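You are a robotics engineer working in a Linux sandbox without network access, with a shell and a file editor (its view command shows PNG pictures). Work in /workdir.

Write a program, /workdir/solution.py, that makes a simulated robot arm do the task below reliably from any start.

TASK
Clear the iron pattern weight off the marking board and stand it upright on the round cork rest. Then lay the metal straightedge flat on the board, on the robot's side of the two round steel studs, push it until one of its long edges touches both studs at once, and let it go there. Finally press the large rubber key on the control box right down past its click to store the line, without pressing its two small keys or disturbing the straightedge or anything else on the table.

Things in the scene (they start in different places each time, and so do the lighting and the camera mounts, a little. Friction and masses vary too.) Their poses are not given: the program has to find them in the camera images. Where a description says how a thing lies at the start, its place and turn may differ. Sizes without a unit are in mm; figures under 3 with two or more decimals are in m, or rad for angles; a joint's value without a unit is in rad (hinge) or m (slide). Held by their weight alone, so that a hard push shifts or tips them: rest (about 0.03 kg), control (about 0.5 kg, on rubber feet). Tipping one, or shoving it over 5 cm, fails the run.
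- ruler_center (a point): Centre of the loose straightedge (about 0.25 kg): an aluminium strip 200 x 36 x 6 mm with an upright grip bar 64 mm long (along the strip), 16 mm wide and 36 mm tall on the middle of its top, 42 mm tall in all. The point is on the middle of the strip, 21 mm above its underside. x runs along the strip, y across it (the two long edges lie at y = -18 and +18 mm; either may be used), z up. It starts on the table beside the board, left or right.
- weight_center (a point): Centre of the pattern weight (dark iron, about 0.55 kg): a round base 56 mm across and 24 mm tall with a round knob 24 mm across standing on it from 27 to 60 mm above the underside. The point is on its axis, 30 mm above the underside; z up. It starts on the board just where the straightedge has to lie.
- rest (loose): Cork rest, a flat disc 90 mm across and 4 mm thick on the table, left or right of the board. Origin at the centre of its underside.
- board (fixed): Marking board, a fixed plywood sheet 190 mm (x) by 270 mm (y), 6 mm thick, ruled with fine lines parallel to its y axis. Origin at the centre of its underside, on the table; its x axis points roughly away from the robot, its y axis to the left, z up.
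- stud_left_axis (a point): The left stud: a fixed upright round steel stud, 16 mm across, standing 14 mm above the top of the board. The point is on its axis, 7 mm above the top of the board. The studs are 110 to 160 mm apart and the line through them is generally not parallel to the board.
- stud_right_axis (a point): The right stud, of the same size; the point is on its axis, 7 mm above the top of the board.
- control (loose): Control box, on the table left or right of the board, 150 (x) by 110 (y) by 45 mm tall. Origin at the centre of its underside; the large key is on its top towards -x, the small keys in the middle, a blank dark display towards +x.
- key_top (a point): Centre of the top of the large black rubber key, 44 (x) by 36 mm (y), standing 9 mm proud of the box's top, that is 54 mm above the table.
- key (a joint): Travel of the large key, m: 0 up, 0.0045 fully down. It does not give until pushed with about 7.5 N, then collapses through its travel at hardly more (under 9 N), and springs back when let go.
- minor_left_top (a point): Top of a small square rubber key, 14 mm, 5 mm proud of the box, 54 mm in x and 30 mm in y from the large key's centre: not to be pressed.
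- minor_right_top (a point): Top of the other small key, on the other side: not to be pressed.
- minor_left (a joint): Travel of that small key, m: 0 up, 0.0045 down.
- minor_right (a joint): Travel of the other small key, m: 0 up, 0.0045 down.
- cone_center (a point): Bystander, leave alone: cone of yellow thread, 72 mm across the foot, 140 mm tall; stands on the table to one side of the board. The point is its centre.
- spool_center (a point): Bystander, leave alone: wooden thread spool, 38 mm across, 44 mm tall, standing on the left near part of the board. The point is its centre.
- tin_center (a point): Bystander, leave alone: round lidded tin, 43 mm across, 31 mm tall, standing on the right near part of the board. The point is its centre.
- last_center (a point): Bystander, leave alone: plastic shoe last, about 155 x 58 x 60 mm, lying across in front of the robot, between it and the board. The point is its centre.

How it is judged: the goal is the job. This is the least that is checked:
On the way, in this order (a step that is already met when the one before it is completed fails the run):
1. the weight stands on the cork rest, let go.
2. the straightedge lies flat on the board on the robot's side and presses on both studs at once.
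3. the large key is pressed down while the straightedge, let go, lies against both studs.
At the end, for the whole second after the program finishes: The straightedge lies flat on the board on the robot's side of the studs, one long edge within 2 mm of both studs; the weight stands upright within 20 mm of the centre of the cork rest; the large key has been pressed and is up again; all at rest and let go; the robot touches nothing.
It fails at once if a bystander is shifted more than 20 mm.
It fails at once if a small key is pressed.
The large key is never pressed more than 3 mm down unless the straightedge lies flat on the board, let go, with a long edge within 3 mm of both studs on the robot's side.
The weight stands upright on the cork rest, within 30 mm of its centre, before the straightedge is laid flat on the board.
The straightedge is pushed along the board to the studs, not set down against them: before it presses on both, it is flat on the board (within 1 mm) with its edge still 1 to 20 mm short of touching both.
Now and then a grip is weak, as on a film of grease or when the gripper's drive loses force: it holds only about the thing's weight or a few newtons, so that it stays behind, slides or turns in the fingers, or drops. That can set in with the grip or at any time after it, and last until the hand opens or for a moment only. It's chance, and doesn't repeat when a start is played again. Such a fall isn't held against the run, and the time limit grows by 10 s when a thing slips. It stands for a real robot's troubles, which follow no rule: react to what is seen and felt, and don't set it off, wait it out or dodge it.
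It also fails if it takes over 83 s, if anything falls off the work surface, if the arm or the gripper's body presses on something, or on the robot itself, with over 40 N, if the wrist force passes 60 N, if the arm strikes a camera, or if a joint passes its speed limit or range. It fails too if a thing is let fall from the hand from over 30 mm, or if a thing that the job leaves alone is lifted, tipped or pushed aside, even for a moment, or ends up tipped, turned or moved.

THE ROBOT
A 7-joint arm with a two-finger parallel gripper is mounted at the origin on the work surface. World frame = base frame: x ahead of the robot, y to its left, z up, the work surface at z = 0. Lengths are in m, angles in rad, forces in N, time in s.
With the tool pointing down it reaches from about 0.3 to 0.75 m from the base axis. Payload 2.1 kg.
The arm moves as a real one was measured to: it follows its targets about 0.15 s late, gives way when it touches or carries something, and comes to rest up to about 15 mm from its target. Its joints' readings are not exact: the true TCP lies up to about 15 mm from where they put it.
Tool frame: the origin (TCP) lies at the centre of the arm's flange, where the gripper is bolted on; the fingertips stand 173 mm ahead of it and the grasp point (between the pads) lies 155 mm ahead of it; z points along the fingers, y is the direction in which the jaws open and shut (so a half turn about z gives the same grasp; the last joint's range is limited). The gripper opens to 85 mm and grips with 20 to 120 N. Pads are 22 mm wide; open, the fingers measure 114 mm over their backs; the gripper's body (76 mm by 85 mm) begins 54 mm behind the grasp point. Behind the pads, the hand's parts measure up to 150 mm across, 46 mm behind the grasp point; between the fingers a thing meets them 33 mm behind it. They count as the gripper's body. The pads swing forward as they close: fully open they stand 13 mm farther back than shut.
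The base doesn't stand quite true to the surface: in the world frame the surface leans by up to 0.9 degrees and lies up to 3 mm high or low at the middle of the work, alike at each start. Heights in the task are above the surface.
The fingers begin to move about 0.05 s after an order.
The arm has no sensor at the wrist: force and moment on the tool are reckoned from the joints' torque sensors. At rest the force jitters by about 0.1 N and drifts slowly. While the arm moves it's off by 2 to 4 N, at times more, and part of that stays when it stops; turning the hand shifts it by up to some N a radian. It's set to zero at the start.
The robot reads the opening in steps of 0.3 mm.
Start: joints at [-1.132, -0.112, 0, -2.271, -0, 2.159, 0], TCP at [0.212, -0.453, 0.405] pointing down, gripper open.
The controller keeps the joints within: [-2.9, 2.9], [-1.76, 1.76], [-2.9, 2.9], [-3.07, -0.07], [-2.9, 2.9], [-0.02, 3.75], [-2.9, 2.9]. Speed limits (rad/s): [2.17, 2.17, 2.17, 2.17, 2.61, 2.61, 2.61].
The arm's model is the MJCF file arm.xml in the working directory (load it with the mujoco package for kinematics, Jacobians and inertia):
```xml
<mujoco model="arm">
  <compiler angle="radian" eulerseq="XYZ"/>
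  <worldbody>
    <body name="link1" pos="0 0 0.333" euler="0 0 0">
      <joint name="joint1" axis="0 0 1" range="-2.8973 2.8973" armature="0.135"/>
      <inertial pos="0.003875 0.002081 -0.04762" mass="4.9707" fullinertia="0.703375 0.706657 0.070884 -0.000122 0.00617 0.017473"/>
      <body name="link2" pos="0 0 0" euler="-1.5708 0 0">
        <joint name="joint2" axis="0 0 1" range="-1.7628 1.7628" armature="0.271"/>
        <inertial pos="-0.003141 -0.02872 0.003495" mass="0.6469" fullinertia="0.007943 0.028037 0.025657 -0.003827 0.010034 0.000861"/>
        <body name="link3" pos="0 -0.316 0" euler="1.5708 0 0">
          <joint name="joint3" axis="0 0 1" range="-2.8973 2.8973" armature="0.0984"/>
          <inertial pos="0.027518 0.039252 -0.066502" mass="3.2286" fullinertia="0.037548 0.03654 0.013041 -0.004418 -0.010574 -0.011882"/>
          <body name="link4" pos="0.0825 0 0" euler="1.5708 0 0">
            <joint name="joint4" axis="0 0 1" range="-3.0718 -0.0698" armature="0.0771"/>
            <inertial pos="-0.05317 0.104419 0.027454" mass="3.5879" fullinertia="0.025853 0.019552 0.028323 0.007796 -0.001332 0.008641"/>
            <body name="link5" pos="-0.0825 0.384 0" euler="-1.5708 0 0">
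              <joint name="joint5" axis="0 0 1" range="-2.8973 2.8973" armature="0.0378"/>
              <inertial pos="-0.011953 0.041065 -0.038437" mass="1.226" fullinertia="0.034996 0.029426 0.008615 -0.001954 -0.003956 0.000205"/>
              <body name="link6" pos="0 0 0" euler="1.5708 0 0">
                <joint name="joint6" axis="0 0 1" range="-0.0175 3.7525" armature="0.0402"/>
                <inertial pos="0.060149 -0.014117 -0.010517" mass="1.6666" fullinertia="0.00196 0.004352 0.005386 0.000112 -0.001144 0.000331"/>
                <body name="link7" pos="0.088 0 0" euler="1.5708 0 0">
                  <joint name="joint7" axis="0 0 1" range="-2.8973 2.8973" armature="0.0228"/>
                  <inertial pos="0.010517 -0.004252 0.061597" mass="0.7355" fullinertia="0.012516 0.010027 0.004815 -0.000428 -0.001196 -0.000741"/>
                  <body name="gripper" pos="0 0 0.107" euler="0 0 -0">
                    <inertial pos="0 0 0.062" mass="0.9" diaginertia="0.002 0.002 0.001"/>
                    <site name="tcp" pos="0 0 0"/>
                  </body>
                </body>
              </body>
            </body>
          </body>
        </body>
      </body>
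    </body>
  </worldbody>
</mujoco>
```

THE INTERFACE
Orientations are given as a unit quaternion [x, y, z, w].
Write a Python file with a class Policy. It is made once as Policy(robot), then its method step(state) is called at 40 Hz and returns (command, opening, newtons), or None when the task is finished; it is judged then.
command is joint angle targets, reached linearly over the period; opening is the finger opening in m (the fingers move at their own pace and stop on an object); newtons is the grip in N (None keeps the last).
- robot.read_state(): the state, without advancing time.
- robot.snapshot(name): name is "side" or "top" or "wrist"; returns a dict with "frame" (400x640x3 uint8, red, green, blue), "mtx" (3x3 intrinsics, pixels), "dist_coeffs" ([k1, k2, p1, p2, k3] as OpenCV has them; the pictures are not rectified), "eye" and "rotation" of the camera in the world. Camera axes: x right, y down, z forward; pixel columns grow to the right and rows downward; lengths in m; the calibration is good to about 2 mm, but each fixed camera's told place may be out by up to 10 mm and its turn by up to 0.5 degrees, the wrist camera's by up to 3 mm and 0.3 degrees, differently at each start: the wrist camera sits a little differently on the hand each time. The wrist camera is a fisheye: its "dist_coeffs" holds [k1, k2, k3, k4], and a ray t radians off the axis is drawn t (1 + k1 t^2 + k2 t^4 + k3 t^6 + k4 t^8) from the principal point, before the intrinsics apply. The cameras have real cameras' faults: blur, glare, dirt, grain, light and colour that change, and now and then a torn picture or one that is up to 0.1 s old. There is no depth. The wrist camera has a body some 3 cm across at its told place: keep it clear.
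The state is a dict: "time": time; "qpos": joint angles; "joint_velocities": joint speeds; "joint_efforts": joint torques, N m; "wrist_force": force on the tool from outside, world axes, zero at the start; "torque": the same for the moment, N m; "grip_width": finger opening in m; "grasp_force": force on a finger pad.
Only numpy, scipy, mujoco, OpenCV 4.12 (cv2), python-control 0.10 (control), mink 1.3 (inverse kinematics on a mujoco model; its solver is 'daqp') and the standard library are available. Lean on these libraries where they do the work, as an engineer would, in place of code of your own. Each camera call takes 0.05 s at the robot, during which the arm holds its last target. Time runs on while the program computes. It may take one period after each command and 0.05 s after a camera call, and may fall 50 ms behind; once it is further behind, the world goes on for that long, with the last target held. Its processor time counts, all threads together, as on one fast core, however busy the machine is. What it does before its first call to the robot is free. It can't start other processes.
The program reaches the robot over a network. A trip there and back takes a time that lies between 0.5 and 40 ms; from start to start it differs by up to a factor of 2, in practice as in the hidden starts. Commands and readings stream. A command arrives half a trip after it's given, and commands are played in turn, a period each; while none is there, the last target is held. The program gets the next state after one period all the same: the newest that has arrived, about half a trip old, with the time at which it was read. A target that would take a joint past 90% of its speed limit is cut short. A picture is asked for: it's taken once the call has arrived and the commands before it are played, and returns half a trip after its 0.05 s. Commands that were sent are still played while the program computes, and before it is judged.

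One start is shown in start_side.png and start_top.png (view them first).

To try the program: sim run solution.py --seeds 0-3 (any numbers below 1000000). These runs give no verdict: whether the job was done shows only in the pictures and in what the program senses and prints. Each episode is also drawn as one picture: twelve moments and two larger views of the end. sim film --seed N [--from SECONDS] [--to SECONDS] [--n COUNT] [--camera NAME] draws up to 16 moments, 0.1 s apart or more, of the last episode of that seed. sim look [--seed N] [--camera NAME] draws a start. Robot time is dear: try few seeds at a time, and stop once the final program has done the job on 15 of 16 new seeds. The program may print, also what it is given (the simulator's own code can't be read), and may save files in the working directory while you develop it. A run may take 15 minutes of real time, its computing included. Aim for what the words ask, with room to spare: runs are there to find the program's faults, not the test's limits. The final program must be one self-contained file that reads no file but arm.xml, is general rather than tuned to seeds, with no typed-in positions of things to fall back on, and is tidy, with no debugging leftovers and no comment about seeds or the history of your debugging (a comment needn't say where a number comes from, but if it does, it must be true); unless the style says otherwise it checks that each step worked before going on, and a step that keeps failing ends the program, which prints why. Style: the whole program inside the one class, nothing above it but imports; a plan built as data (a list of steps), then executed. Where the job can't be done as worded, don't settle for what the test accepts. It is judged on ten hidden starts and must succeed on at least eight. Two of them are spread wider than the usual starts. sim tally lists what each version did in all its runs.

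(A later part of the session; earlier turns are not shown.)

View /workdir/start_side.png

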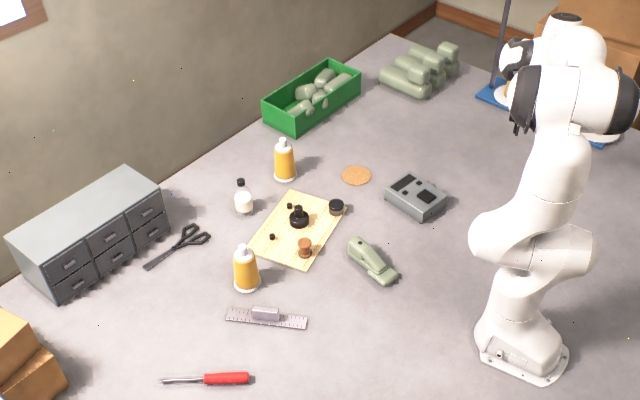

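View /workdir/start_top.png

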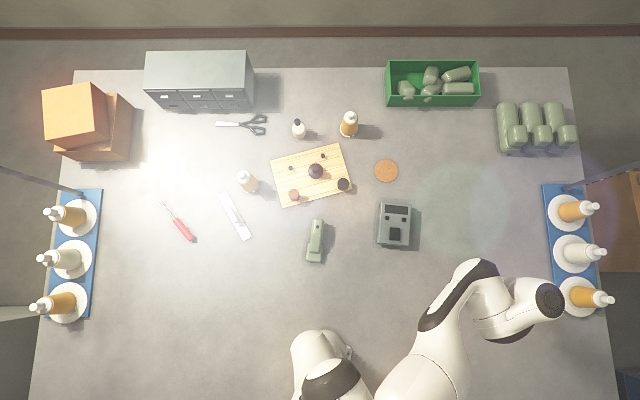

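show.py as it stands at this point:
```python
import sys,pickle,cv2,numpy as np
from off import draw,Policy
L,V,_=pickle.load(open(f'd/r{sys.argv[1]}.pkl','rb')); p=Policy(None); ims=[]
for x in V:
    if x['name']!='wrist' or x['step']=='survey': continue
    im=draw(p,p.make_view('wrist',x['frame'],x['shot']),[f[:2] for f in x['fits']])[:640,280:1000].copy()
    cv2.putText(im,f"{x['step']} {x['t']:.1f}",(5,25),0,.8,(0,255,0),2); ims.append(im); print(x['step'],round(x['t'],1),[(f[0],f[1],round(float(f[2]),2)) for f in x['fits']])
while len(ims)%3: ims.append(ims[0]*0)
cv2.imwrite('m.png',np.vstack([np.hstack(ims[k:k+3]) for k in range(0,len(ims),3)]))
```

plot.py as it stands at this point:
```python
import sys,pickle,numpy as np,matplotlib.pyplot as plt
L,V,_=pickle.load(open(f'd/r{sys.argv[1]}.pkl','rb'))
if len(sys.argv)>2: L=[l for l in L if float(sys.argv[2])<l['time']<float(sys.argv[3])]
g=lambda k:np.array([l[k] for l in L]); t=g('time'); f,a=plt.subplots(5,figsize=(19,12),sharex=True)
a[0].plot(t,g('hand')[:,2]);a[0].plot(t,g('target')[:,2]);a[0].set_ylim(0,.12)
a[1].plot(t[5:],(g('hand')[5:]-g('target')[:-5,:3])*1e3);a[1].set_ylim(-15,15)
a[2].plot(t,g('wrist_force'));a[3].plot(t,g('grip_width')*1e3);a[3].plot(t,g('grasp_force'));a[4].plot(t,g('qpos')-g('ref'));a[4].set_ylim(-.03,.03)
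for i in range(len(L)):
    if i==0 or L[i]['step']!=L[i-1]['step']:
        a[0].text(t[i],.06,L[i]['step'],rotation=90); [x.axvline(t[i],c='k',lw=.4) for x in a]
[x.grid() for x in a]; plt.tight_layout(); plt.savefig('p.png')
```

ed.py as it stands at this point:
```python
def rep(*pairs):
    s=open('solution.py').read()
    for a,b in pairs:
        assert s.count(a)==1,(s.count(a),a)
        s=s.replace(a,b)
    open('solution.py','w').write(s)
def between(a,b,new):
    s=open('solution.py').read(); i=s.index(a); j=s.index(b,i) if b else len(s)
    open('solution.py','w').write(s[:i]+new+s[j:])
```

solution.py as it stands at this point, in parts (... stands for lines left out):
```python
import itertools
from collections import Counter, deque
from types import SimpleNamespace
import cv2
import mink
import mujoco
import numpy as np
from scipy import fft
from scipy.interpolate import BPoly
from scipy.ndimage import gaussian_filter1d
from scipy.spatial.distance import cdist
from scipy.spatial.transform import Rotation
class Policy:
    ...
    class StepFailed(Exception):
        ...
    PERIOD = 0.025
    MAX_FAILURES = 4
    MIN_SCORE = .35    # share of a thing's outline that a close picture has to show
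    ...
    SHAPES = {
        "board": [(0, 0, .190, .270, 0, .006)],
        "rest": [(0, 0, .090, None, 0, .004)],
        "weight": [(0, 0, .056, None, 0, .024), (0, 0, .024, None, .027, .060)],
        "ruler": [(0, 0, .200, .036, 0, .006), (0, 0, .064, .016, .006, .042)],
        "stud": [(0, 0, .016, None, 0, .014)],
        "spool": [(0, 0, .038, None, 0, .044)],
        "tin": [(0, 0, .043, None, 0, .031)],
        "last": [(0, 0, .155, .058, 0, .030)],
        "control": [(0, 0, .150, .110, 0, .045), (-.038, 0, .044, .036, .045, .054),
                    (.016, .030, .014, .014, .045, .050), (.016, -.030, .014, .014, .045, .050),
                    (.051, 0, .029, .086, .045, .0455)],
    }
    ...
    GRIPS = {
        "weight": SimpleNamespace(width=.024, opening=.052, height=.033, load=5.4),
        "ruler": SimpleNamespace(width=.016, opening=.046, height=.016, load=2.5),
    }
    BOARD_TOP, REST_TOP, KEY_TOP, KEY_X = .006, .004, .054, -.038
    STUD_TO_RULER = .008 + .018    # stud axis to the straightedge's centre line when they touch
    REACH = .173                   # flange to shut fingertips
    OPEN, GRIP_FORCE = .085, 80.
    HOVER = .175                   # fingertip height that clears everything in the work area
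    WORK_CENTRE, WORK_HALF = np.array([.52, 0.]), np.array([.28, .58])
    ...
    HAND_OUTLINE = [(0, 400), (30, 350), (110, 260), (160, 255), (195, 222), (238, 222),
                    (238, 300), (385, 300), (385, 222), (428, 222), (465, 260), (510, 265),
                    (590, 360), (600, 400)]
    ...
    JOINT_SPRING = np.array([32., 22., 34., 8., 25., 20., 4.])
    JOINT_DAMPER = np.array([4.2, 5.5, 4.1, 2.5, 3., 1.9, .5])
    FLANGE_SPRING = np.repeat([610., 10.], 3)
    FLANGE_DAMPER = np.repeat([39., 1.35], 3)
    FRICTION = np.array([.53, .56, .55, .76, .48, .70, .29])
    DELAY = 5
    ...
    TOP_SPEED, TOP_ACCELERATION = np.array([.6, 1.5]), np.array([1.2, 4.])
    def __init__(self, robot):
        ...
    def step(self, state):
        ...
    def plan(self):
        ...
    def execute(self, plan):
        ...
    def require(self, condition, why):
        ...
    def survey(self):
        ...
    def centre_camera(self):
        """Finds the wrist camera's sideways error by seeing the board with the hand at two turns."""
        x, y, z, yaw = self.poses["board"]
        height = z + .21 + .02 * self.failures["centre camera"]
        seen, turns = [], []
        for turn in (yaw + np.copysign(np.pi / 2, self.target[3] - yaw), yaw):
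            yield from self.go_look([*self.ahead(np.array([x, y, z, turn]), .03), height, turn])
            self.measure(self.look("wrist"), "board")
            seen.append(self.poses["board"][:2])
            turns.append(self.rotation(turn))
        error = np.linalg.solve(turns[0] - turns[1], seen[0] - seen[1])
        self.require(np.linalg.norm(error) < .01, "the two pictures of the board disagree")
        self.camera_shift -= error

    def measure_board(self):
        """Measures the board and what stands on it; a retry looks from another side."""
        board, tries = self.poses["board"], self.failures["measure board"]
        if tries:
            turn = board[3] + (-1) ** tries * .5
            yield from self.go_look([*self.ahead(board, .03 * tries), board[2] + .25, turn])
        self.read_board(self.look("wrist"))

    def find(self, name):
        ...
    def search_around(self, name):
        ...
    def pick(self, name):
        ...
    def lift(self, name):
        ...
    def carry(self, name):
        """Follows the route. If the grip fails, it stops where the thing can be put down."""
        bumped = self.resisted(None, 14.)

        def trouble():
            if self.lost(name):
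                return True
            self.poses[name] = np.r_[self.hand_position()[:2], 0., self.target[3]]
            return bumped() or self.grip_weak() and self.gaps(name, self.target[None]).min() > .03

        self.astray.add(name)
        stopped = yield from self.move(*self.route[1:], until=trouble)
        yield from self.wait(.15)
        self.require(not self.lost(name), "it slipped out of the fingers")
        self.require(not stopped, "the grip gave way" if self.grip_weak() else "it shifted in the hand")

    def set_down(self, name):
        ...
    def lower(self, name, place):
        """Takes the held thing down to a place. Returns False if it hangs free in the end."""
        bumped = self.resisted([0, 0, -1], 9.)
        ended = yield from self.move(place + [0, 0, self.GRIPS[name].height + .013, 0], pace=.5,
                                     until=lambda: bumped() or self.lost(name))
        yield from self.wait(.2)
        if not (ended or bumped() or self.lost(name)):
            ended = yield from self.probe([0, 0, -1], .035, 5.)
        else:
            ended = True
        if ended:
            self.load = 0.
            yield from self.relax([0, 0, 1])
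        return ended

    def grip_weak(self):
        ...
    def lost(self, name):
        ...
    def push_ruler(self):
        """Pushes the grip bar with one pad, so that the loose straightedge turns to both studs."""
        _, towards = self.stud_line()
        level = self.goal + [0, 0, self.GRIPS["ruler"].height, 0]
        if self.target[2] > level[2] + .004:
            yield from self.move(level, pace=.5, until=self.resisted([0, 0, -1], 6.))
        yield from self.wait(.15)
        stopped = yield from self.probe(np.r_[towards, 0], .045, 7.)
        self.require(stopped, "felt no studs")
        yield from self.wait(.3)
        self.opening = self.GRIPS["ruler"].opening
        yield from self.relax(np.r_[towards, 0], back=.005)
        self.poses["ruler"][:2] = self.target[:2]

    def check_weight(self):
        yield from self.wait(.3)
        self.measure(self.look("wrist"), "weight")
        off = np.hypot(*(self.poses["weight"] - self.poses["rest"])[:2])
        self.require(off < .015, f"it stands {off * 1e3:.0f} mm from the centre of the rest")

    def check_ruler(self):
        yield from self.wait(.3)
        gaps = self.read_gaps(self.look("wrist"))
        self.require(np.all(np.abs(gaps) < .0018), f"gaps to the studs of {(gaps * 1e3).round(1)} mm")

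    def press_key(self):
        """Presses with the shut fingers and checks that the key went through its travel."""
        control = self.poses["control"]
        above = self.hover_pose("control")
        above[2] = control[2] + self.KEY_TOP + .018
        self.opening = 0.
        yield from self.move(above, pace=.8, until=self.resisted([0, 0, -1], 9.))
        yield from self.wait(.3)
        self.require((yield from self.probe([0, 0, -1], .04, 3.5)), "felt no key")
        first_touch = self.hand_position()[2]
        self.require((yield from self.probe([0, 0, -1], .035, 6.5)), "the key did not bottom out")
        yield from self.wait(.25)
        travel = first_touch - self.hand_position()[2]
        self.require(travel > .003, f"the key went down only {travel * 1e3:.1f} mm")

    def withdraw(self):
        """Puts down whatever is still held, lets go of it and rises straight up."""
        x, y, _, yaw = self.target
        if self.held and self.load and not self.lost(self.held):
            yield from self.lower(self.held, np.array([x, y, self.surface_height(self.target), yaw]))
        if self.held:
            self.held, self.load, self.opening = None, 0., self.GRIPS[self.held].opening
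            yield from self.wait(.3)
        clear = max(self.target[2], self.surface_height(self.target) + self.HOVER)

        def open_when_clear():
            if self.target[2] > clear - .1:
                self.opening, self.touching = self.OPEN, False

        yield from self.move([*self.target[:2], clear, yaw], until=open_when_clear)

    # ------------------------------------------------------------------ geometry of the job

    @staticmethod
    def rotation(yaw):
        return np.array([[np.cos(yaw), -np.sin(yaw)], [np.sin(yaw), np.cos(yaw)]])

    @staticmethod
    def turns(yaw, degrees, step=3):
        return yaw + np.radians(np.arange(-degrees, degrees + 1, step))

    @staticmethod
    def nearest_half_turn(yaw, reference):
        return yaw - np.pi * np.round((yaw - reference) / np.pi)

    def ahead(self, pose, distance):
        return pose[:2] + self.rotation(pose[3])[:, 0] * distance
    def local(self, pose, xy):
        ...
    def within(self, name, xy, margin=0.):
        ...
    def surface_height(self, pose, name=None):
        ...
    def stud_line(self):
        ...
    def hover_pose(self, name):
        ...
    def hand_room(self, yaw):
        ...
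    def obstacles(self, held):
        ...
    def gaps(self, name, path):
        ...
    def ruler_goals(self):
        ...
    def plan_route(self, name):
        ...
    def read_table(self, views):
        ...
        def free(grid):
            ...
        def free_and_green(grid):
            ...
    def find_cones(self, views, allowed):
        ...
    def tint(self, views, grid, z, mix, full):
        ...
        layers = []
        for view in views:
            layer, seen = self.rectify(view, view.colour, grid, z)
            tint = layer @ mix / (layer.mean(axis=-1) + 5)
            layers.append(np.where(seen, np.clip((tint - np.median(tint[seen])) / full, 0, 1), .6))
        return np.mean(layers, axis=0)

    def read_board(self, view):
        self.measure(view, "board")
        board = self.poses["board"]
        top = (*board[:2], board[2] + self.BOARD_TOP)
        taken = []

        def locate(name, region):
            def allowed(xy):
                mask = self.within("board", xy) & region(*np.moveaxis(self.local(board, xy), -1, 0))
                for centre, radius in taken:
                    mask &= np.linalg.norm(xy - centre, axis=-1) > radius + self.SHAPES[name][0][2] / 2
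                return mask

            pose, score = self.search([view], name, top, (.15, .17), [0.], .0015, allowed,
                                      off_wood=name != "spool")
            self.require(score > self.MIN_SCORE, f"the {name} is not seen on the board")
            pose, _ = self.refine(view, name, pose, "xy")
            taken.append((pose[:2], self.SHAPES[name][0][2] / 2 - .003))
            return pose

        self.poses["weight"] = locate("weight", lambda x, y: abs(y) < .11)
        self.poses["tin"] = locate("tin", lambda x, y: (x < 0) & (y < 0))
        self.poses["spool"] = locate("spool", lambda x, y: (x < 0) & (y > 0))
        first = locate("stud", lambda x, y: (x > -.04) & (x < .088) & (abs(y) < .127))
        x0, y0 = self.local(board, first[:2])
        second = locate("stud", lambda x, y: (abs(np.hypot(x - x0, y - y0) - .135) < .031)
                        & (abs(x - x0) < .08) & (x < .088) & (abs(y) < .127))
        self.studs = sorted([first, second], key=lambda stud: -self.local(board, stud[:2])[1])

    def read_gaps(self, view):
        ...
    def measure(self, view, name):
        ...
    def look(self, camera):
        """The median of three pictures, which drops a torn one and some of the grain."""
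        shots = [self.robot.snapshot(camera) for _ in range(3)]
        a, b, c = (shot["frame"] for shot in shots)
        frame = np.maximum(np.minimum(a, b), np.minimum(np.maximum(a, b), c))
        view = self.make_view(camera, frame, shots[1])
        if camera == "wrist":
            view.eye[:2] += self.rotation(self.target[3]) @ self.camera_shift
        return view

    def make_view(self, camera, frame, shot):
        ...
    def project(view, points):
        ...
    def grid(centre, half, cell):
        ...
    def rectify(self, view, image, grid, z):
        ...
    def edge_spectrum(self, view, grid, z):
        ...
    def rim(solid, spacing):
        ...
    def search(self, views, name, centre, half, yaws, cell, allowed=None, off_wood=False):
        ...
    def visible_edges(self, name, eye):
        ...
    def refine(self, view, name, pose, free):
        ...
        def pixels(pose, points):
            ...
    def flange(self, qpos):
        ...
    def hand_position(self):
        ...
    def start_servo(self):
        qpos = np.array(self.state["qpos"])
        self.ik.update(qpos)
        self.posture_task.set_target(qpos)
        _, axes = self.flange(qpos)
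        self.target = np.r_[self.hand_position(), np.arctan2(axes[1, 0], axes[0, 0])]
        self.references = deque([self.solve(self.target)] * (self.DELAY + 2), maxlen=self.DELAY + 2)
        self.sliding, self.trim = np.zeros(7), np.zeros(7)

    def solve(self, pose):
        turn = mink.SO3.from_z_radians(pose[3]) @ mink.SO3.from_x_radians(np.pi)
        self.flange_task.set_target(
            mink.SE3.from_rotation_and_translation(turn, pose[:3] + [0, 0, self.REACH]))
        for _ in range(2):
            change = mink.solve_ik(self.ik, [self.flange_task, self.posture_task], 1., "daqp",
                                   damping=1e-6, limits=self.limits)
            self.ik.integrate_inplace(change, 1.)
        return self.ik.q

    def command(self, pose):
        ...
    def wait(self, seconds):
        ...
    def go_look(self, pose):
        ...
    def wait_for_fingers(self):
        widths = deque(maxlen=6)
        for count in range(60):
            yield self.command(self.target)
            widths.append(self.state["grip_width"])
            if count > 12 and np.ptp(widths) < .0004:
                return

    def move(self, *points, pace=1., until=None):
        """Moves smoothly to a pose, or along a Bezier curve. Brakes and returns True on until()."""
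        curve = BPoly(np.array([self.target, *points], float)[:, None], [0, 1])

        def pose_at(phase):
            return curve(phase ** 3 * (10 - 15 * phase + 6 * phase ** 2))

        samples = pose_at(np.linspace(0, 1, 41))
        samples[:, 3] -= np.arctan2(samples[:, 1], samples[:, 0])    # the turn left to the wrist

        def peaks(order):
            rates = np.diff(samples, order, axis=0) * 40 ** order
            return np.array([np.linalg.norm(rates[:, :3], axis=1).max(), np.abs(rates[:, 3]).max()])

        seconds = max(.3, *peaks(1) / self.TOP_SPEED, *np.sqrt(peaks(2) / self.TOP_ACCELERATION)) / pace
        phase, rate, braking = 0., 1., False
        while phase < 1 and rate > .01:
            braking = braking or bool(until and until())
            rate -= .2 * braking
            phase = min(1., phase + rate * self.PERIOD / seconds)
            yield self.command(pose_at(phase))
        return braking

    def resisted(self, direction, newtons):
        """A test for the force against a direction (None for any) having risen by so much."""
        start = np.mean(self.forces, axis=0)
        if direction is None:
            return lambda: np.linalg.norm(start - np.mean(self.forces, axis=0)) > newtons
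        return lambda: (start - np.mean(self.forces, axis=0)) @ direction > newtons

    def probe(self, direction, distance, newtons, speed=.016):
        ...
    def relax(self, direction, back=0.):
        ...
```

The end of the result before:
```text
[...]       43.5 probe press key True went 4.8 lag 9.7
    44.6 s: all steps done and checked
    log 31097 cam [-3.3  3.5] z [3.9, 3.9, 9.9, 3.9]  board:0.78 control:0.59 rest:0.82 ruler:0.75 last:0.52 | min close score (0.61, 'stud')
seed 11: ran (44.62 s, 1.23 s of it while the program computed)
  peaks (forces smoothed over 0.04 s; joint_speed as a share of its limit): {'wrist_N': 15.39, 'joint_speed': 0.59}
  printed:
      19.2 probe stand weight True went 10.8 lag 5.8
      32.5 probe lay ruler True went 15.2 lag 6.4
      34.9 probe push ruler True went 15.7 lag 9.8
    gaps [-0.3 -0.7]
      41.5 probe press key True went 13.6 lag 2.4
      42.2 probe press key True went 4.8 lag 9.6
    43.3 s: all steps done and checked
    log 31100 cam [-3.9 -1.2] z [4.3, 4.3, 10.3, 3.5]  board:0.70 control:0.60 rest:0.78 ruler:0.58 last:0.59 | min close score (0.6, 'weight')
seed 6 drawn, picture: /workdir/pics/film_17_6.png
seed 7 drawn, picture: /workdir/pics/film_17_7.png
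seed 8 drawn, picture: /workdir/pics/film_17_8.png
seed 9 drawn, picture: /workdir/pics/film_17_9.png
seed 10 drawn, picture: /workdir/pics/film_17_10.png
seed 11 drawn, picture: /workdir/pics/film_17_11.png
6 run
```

```bash
cd /workdir; python show.py 22977 >/dev/null; python plot.py 22977 29 45; sim film --seed 6 --from 31.5 --to 38 --n 12 --camera wrist
```

View /workdir/m.png

View /workdir/p.png

```text
picture: /workdir/pics/part_0_6.png
```

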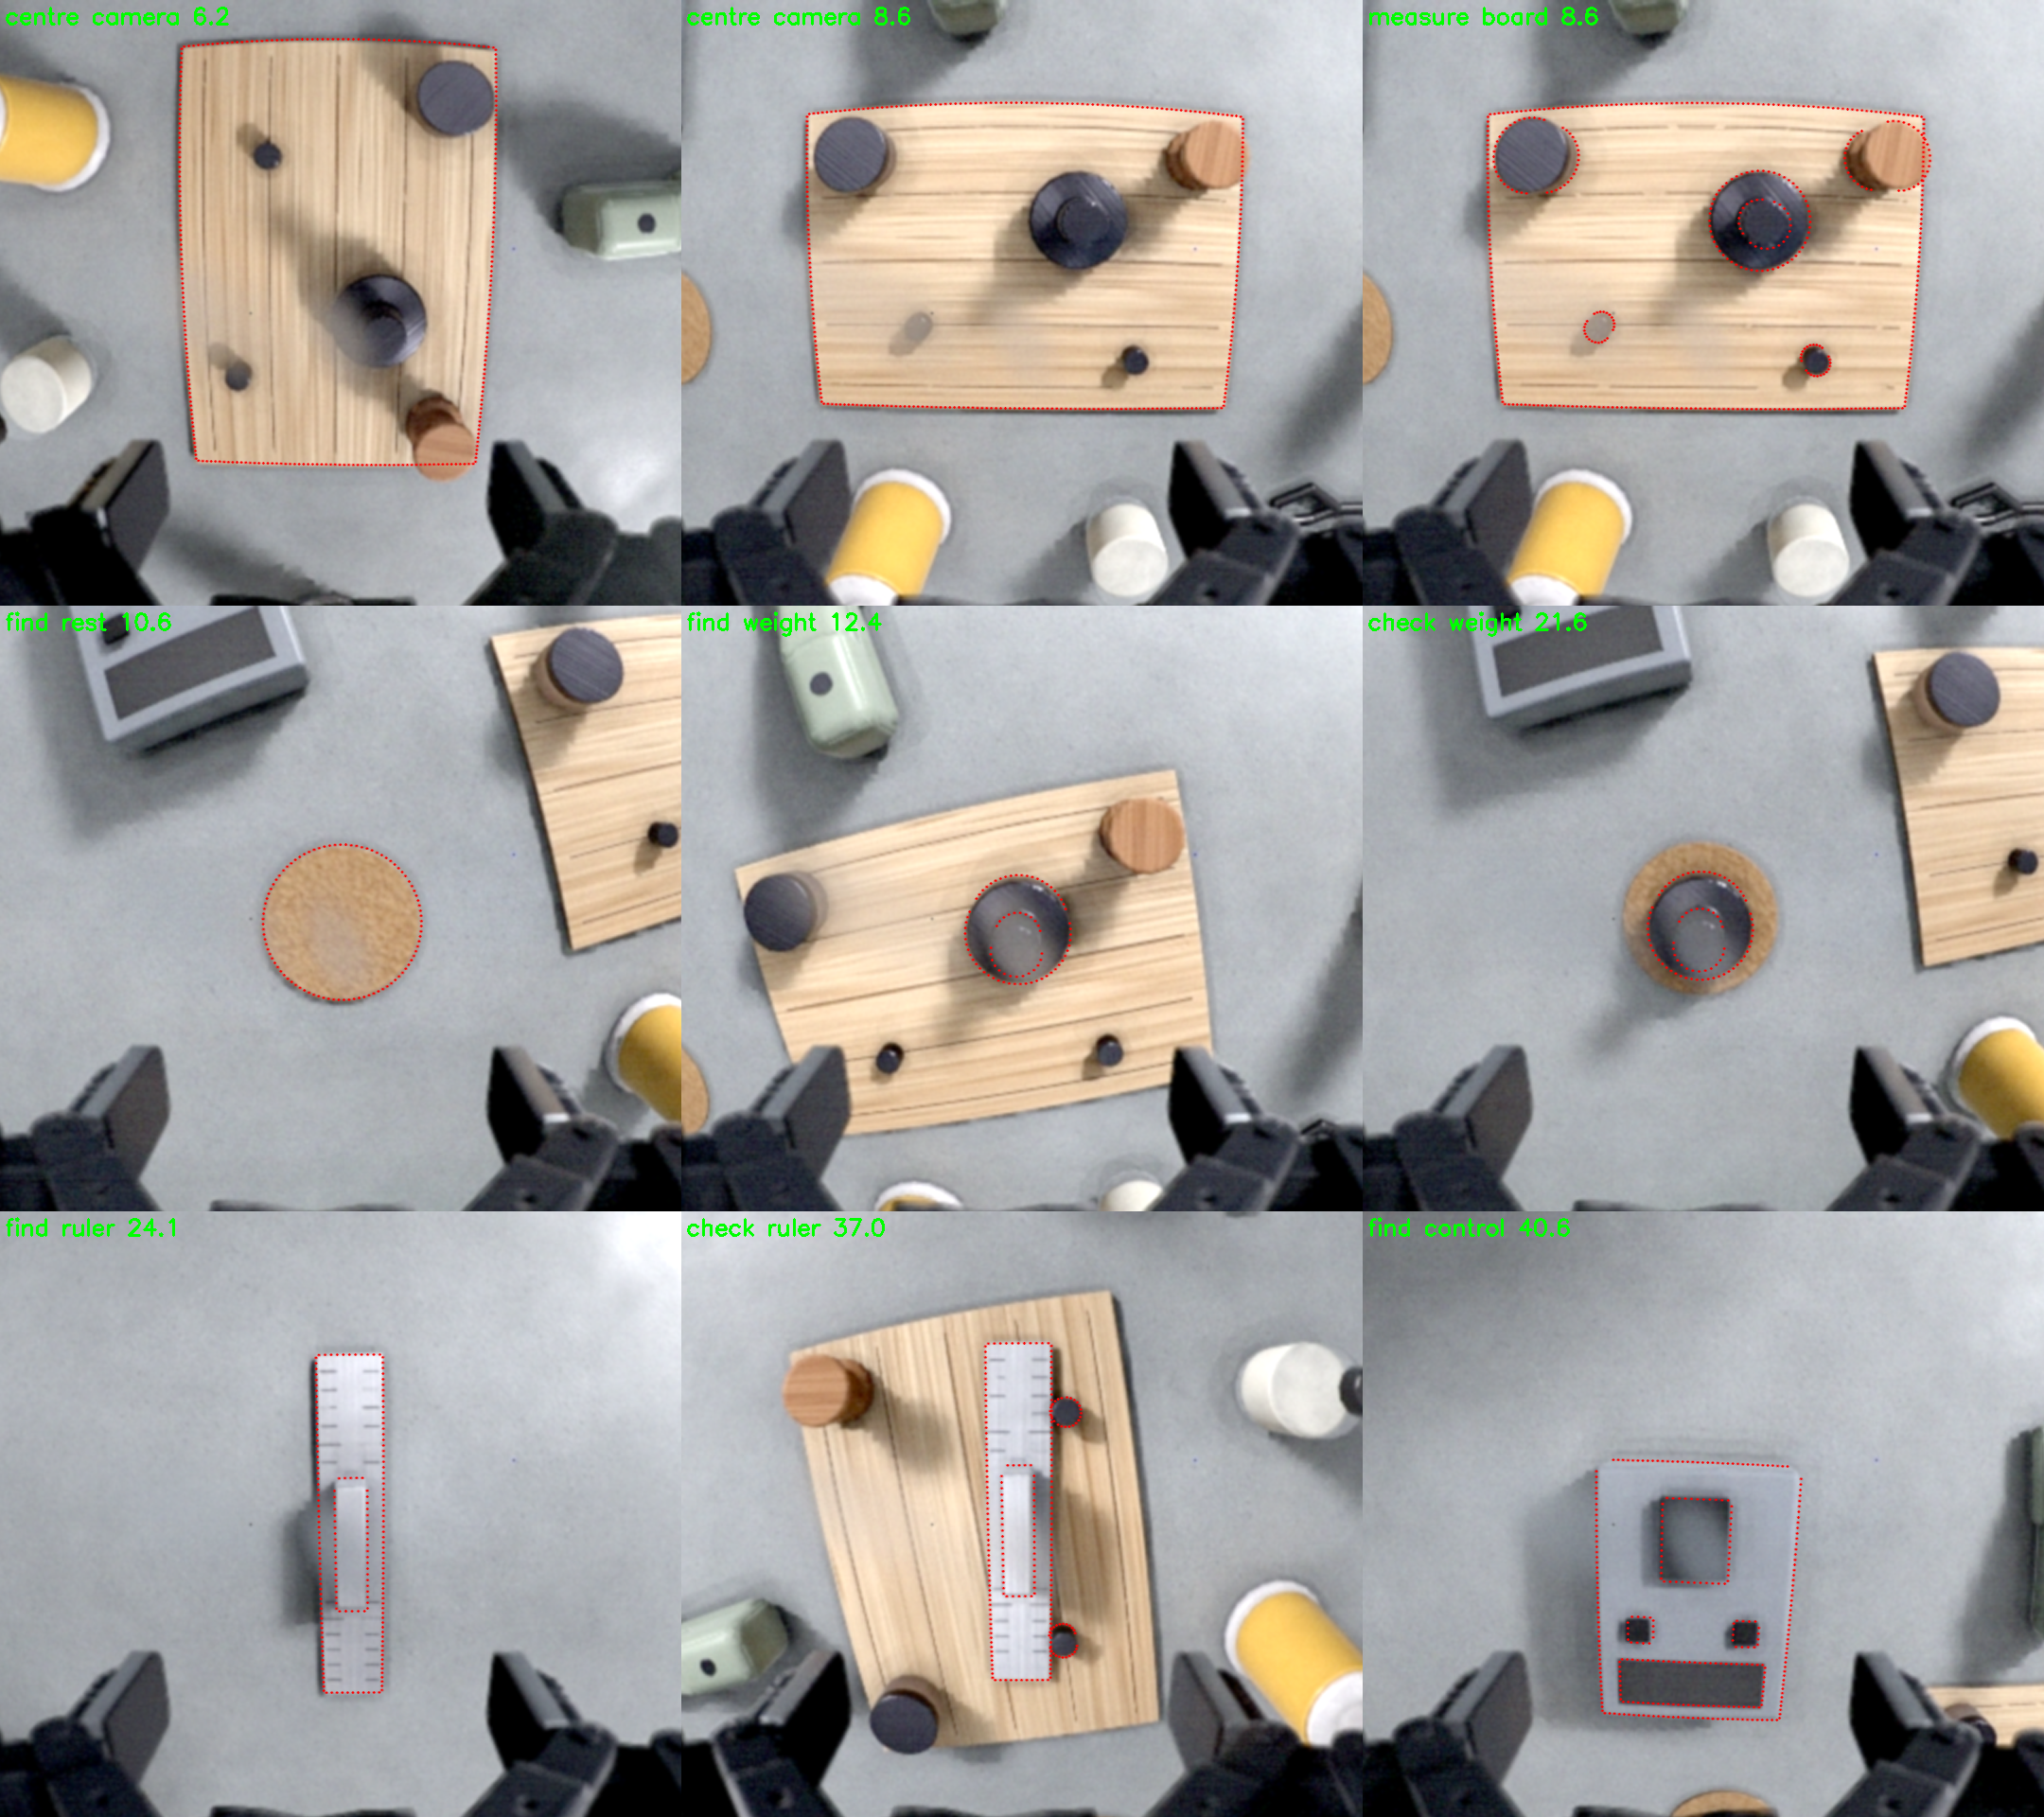

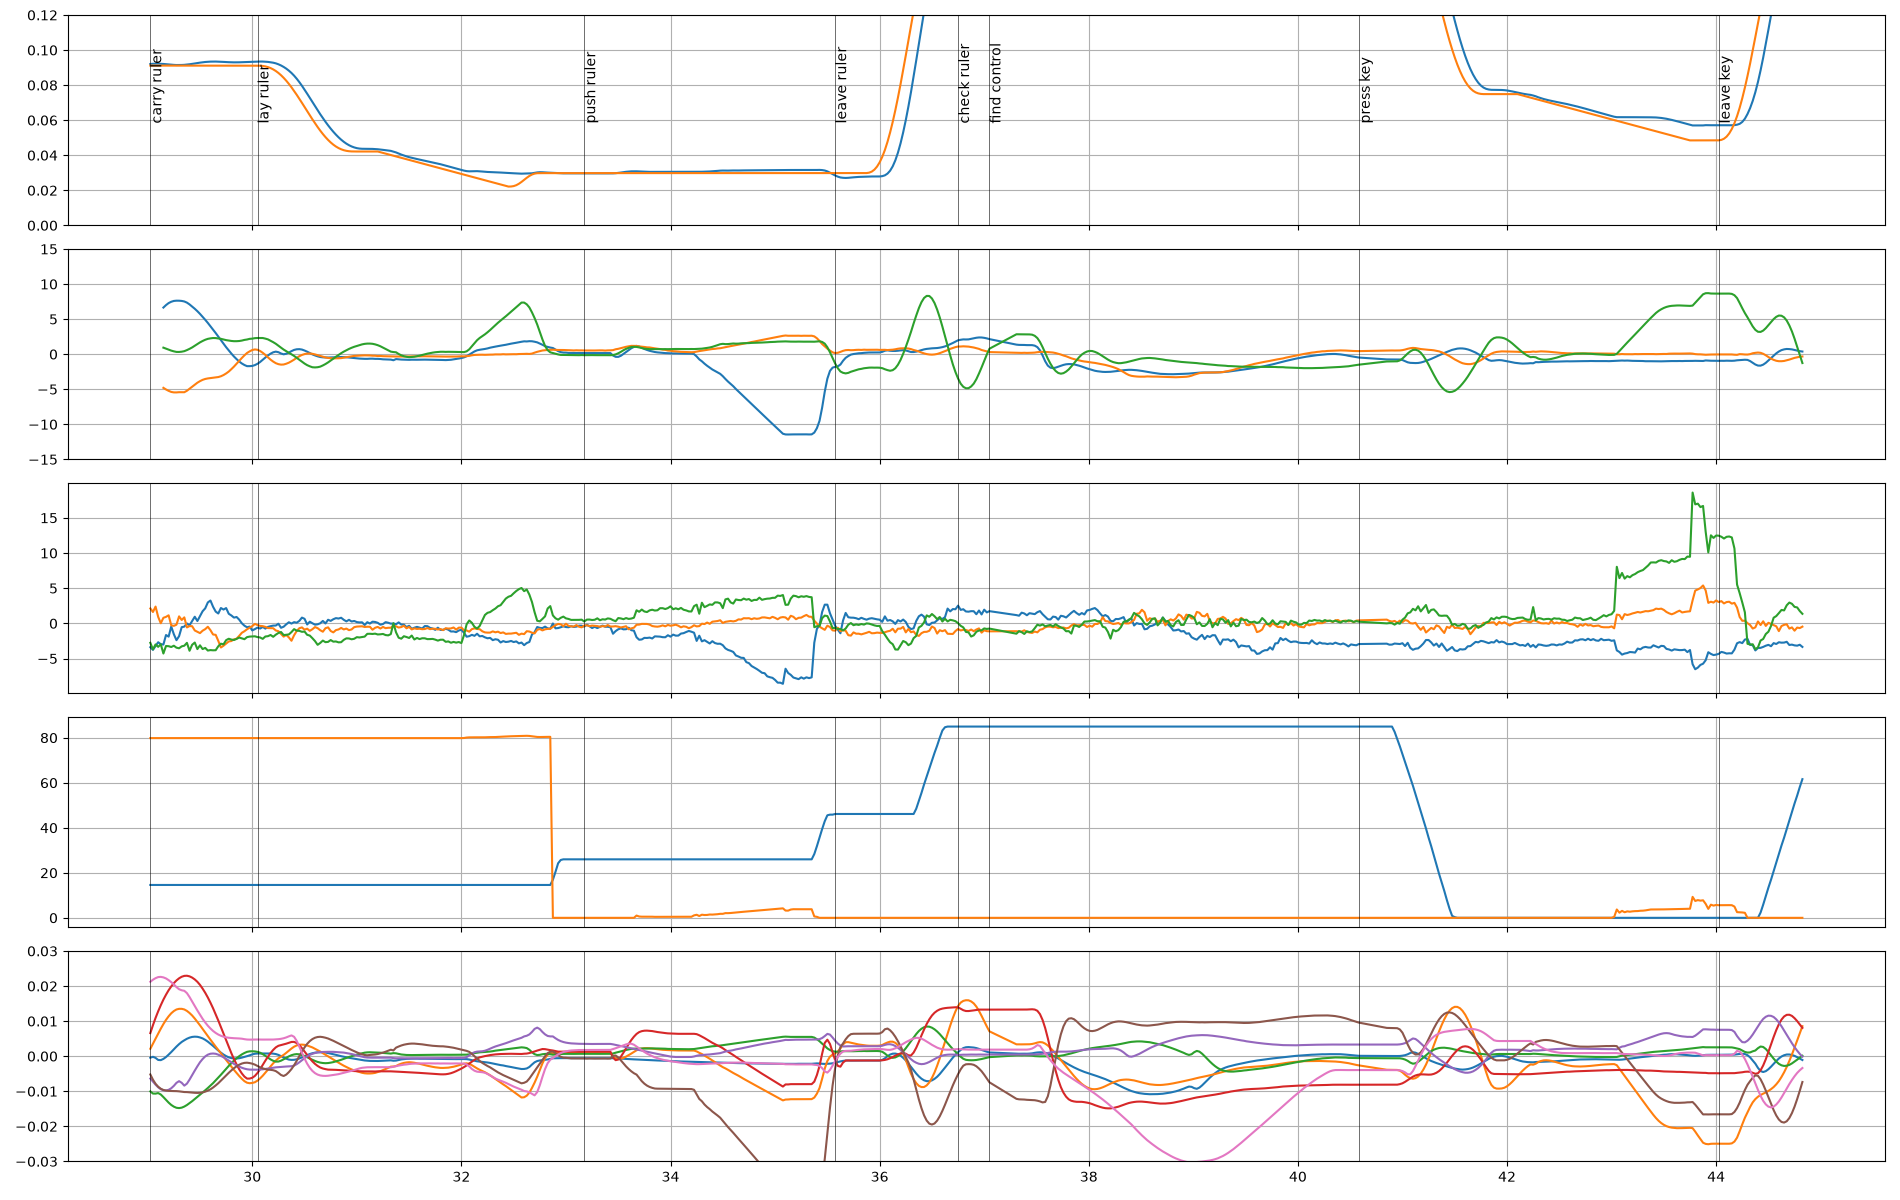

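```bash
cd /workdir; cat > arm_h.py <<'E'
import sys,pickle,numpy as np
np.set_printoptions(precision=2,suppress=True)
for a in sys.argv[1:]:
    L,V,_=pickle.load(open(f'd/r{a}.pkl','rb')); P=[l for l in L if l['step']=='push ruler']
    F=np.array([l['wrist_force'] for l in P]);T=np.array([l['torque'] for l in P]); H=np.array([l['hand'] for l in P]); G=np.array([l['target'] for l in P])
    d=G[:,:3]-G[0,:3]; k=np.linalg.norm(d[:,:2],axis=1).argmax(); u=np.r_[d[k,:2],0]; u/=np.linalg.norm(u); w=np.cross([0,0,1],u)
    f=F[k+3:k+10].mean(0)-F[:5].mean(0); t=T[k+3:k+10].mean(0)-T[:5].mean(0)
    print(a,'push',round(f@u,1),'up',round(f[2],1),'lever mm',round(-(t@w-(.013*f[2]))/(f@u)*1e3),'yaw moment',round(t[2],3))
E
python arm_h.py 22977 22979 22982 22981 31097 31100
```

View /workdir/pics/part_0_6.png

```text
22977 push -7.3 up 3.0 lever mm 270 yaw moment 0.007
22979 push -8.0 up 2.6 lever mm 246 yaw moment -0.01
22982 push -7.4 up 2.4 lever mm 191 yaw moment -0.181
22981 push -8.0 up 2.3 lever mm 243 yaw moment -0.102
31097 push -7.5 up 2.9 lever mm 258 yaw moment 0.163
31100 push -7.5 up 2.5 lever mm 220 yaw moment -0.005
```

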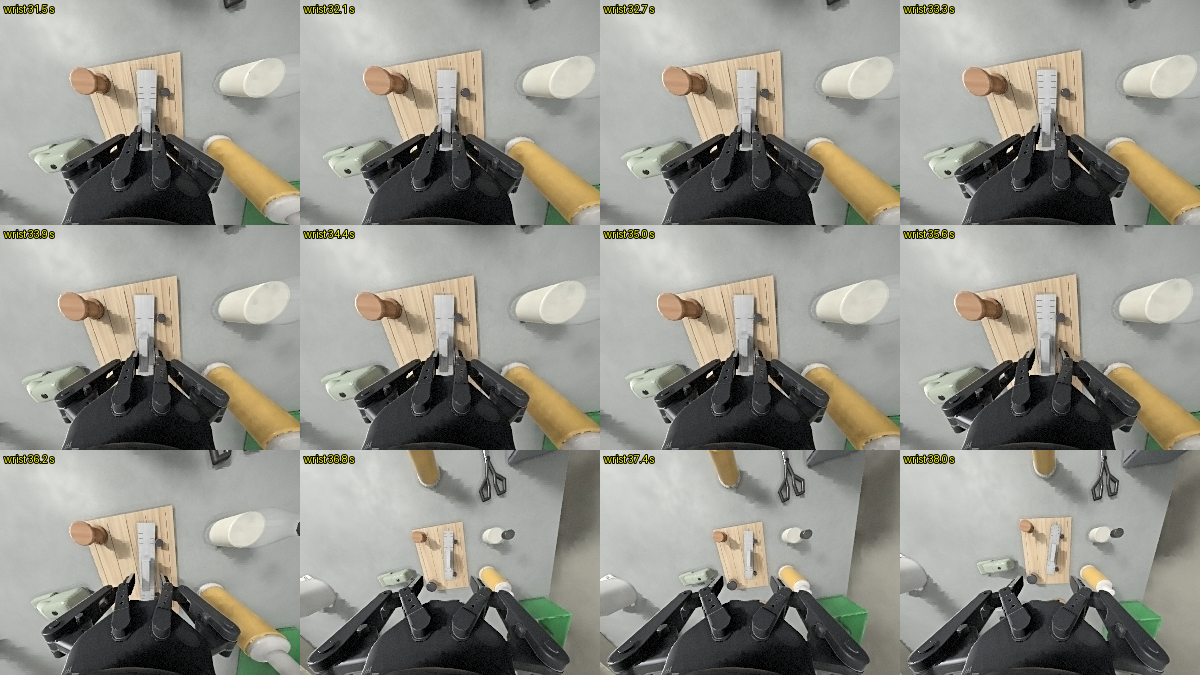

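```bash
cd /workdir; cat > e5.py <<'E'
from ed import *
rep(('''        yield from self.wait(.15)
        stopped = yield from self.probe''','''        # With the fingertip leading, the pad pushes low on the bar and does not rock the strip.
        yield from self.lean_to(.09 * np.array([towards[1], -towards[0], 0]))
        yield from self.wait(.2)
        stopped = yield from self.probe'''),
('''clear, yaw], until=open_when_clear)
''','''clear, yaw], until=open_when_clear)
        if self.lean.any():
            yield from self.lean_to(np.zeros(3))
'''),
('''        turn = mink.SO3.from_z_radians(pose[3]) @ mink.SO3.from_x_radians(np.pi)
        self.flange_task.set_target(
            mink.SE3.from_rotation_and_translation(turn, pose[:3] + [0, 0, self.REACH]))
''','''        turn = mink.SO3.exp(self.lean) @ mink.SO3.from_rpy_radians(np.pi, 0, pose[3])
        flange = pose[:3] - self.REACH * turn.as_matrix()[:, 2]
        self.flange_task.set_target(mink.SE3.from_rotation_and_translation(turn, flange))
'''),
('''        qpos = np.array(self.state["qpos"])
''','''        qpos = np.array(self.state["qpos"])
        self.lean = np.zeros(3)
'''),
('''    def resisted(self''','''    def lean_to(self, lean):
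        """Tilts the hand about its fingertips, to a rotation vector from the vertical."""
        start = self.lean
        for share in self.ease(np.linspace(0, 1, 20)):
            self.lean = (1 - share) * start + share * lean
            yield self.command(self.target)

    def resisted(self'''),
('''
        def pose_at(phase):
            return curve(phase ** 3 * (10 - 15 * phase + 6 * phase ** 2))

        samples = pose_at(np.linspace(0, 1, 41))''','''        samples = curve(self.ease(np.linspace(0, 1, 41)))'''),
('self.command(pose_at(phase))','self.command(curve(self.ease(phase)))'),
('''    def move(self''','''    @staticmethod
    def ease(phase):
        return phase ** 3 * (10 - 15 * phase + 6 * phase ** 2)

    def move(self'''),
('''        seen, turns = [], []
''','''        self.board_views, seen = [], []
'''),
('''            self.measure(self.look("wrist"), "board")
            seen.append(self.poses["board"][:2])
            turns.append(self.rotation(turn))
        error = np.linalg.solve(turns[0] - turns[1], seen[0] - seen[1])
''','''            self.board_views.append(self.look("wrist"))
            self.measure(self.board_views[-1], "board")
            seen.append(self.poses["board"][:2])
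        first, second = self.board_views
        error = np.linalg.solve(first.hand_axes - second.hand_axes, seen[0] - seen[1])
'''),
('''        self.camera_shift -= error
''','''        self.camera_shift -= error
        for view in self.board_views:
            view.eye[:2] -= view.hand_axes @ error
'''),
('''            view.eye[:2] += self.rotation(self.target[3]) @ self.camera_shift
''','''            view.hand_axes = self.rotation(self.target[3])
            view.eye[:2] += view.hand_axes @ self.camera_shift
'''),
('''        """Measures the board and what stands on it; a retry looks from another side."""''','''        """Measures the board and what stands on it; a retry adds a view from another side."""'''),
('''        self.read_board(self.look("wrist"))
''','''            self.board_views.append(self.look("wrist"))
        self.read_board(self.board_views)
'''),
('''    def read_board(self, view):
        self.measure(view, "board")
''','''    def read_board(self, views):
        """Measures each thing on the board in the view that shows it best."""
        self.measure(views[-1], "board")
'''),
('''            pose, score = self.search([view], name, top, (.15, .17), [0.], .0015, allowed,
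                                      off_wood=name != "spool")
''','''            finds = [(view, *self.search([view], name, top, (.16, .17), [0.], .0015, allowed,
                                         off_wood=name != "spool")) for view in views]
            view, pose, score = max(finds, key=lambda find: find[2])
'''),
('''        if not (ended or bumped() or self.lost(name)):
            ended = yield from self.probe([0, 0, -1], .035, 5.)
        else:
            ended = True
''','''        ended = ended or bumped() or self.lost(name) or (yield from self.probe([0, 0, -1], .035, 5.))
'''),
)
between('    def check_ruler','    def press_key','''    def check_ruler(self):
        """Checks the gaps to the studs, looking again from elsewhere if they seem wrong."""
        for shift in (0., .03):
            yield from self.go_look([*self.ahead(self.target, shift), *self.target[2:]])
            try:
                gaps = self.read_gaps(self.look("wrist"))
                why = f"gaps to the studs of {(gaps * 1e3).round(1)} mm"
            except self.StepFailed as failure:
                gaps, why = np.inf, str(failure)
            if np.all(np.abs(gaps + .0004) < .0016):
                return
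        raise self.StepFailed(why)

''')
rep(('np.all(np.abs(gaps + .0004) < .0016)','np.all((-.002 < gaps) & (gaps < .0013))'))
E
python e5.py
cat > inj.txt <<'E'

_Dev=Policy
class Policy(_Dev):
    def step(s,st):
        c=super().step(st)
        if not hasattr(s,'inj'): s.inj={}; s.rng=np.random.default_rng(os.getpid())
        if c is None: return c
        for n in WHEN:
            if s.cur==n and n not in s.inj: s.inj[n]=st['time']+s.rng.uniform(*WHEN[n]); print('inject',n,round(s.inj[n],1))
            if n in s.inj and s.inj[n]<st['time']<s.inj[n]+.3: c=(c[0],.028 if 'weight' in n else .020,c[2])
        return c
E
(cat solution.py tail.txt inj.txt; echo "WHEN={'carry weight':(.4,.9),'carry ruler':(.6,1.4)}") > devinj.py; sim run devinj.py --seeds 12-15
```

```text
seed 12: ran (71.03 s, 1.49 s of it while the program computed)
  peaks (forces smoothed over 0.04 s; joint_speed as a share of its limit): {'wrist_N': 16.22, 'joint_speed': 0.86}
  printed:
    inject carry weight 16.7
    17.1 s: 'carry weight' failed: the grip gave way
      28.3 probe stand weight True went 11.5 lag 7.9
    inject carry ruler 36.6
    37.3 s: 'carry ruler' failed: it slipped out of the fingers
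    44.7 s: 'lift ruler' failed: the grip gave way
      46.6 probe lift ruler True went 10.3 lag 6.3
      56.1 probe lay ruler True went 14.3 lag 8.2
      59.0 probe push ruler True went 15.2 lag 10.8
    gaps [-0.7 -0.7]
      67.8 probe press key True went 14.1 lag 2.4
      68.5 probe press key True went 4.8 lag 10.1
    69.6 s: all steps done and checked
    log 6902 cam [-1.1  1.6] z [7.1, 7.1, 13.1, 5.2]  board:0.77 control:0.70 rest:0.85 ruler:0.77 last:0.57 weight:0.57 ruler:0.54 | min close score (0.49, 'weight')
seed 13: ran (62.37 s, 1.38 s of it while the program computed)
  peaks (forces smoothed over 0.04 s; joint_speed as a share of its limit): {'wrist_N': 22.92, 'joint_speed': 0.78}
  printed:
    inject carry weight 16.6
    17.0 s: 'carry weight' failed: the grip gave way
      28.0 probe stand weight True went 12.1 lag 6.9
    inject carry ruler 37.0
    37.6 s: 'carry ruler' failed: it slipped out of the fingers
      47.5 probe lay ruler True went 12.7 lag 6.1
      50.2 probe push ruler True went 14.0 lag 8.0
    gaps [-0.3 -0.3]
      59.4 probe press key True went 14.9 lag 2.0
      59.9 probe press key True went 4.4 lag 6.8
    61.0 s: all steps done and checked
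    log 6903 cam [-0.5 -1.5] z [5.7, 5.7, 11.7, 4.7]  board:0.79 control:0.69 rest:0.83 ruler:0.73 last:0.46 weight:0.49 ruler:0.49 | min close score (0.58, 'stud')
seed 14: ran (62.32 s, 1.55 s of it while the program computed)
  peaks (forces smoothed over 0.04 s; joint_speed as a share of its limit): {'wrist_N': 16.37, 'joint_speed': 0.83}
  printed:
    inject carry weight 16.6
    17.1 s: 'carry weight' failed: the grip gave way
      28.5 probe stand weight True went 10.7 lag 7.1
    inject carry ruler 36.8
    37.6 s: 'carry ruler' failed: it slipped out of the fingers
      48.1 probe lay ruler True went 12.8 lag 3.6
      51.0 probe push ruler True went 14.7 lag 10.8
    gaps [-0.4 -0.4]
      59.1 probe press key True went 17.0 lag 2.6
      59.9 probe press key True went 4.7 lag 9.4
    60.9 s: all steps done and checked
    log 6905 cam [-2.7  0.1] z [5.1, 5.1, 11.1, 6.5]  board:0.79 control:0.68 rest:0.84 ruler:0.75 last:0.52 weight:0.61 ruler:0.56 | min close score (0.57, 'board')
seed 15: ran (63.26 s, 1.37 s of it while the program computed)
  peaks (forces smoothed over 0.04 s; joint_speed as a share of its limit): {'wrist_N': 20.9, 'joint_speed': 0.79}
  printed:
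    inject carry weight 16.7
    17.1 s: 'carry weight' failed: the grip gave way
      28.1 probe stand weight True went 10.3 lag 7.8
    inject carry ruler 36.4
    36.8 s: 'carry ruler' failed: the grip gave way
      48.9 probe lay ruler True went 13.4 lag 6.1
      51.7 probe push ruler True went 13.4 lag 9.7
    gaps [-0.2 -0.1]
      60.3 probe press key True went 17.8 lag 2.1
      60.9 probe press key True went 4.5 lag 6.4
    61.9 s: all steps done and checked
    log 6904 cam [-2.   3.9] z [6.1, 6.1, 12.1, 7.7]  board:0.83 control:0.65 rest:0.79 ruler:0.62 last:0.50 weight:0.54 ruler:0.47 | min close score (0.53, 'stud')
seed 12 drawn, picture: /workdir/pics/film_21_12.png
seed 13 drawn, picture: /workdir/pics/film_21_13.png
seed 14 drawn, picture: /workdir/pics/film_21_14.png
seed 15 drawn, picture: /workdir/pics/film_21_15.png
4 run
```

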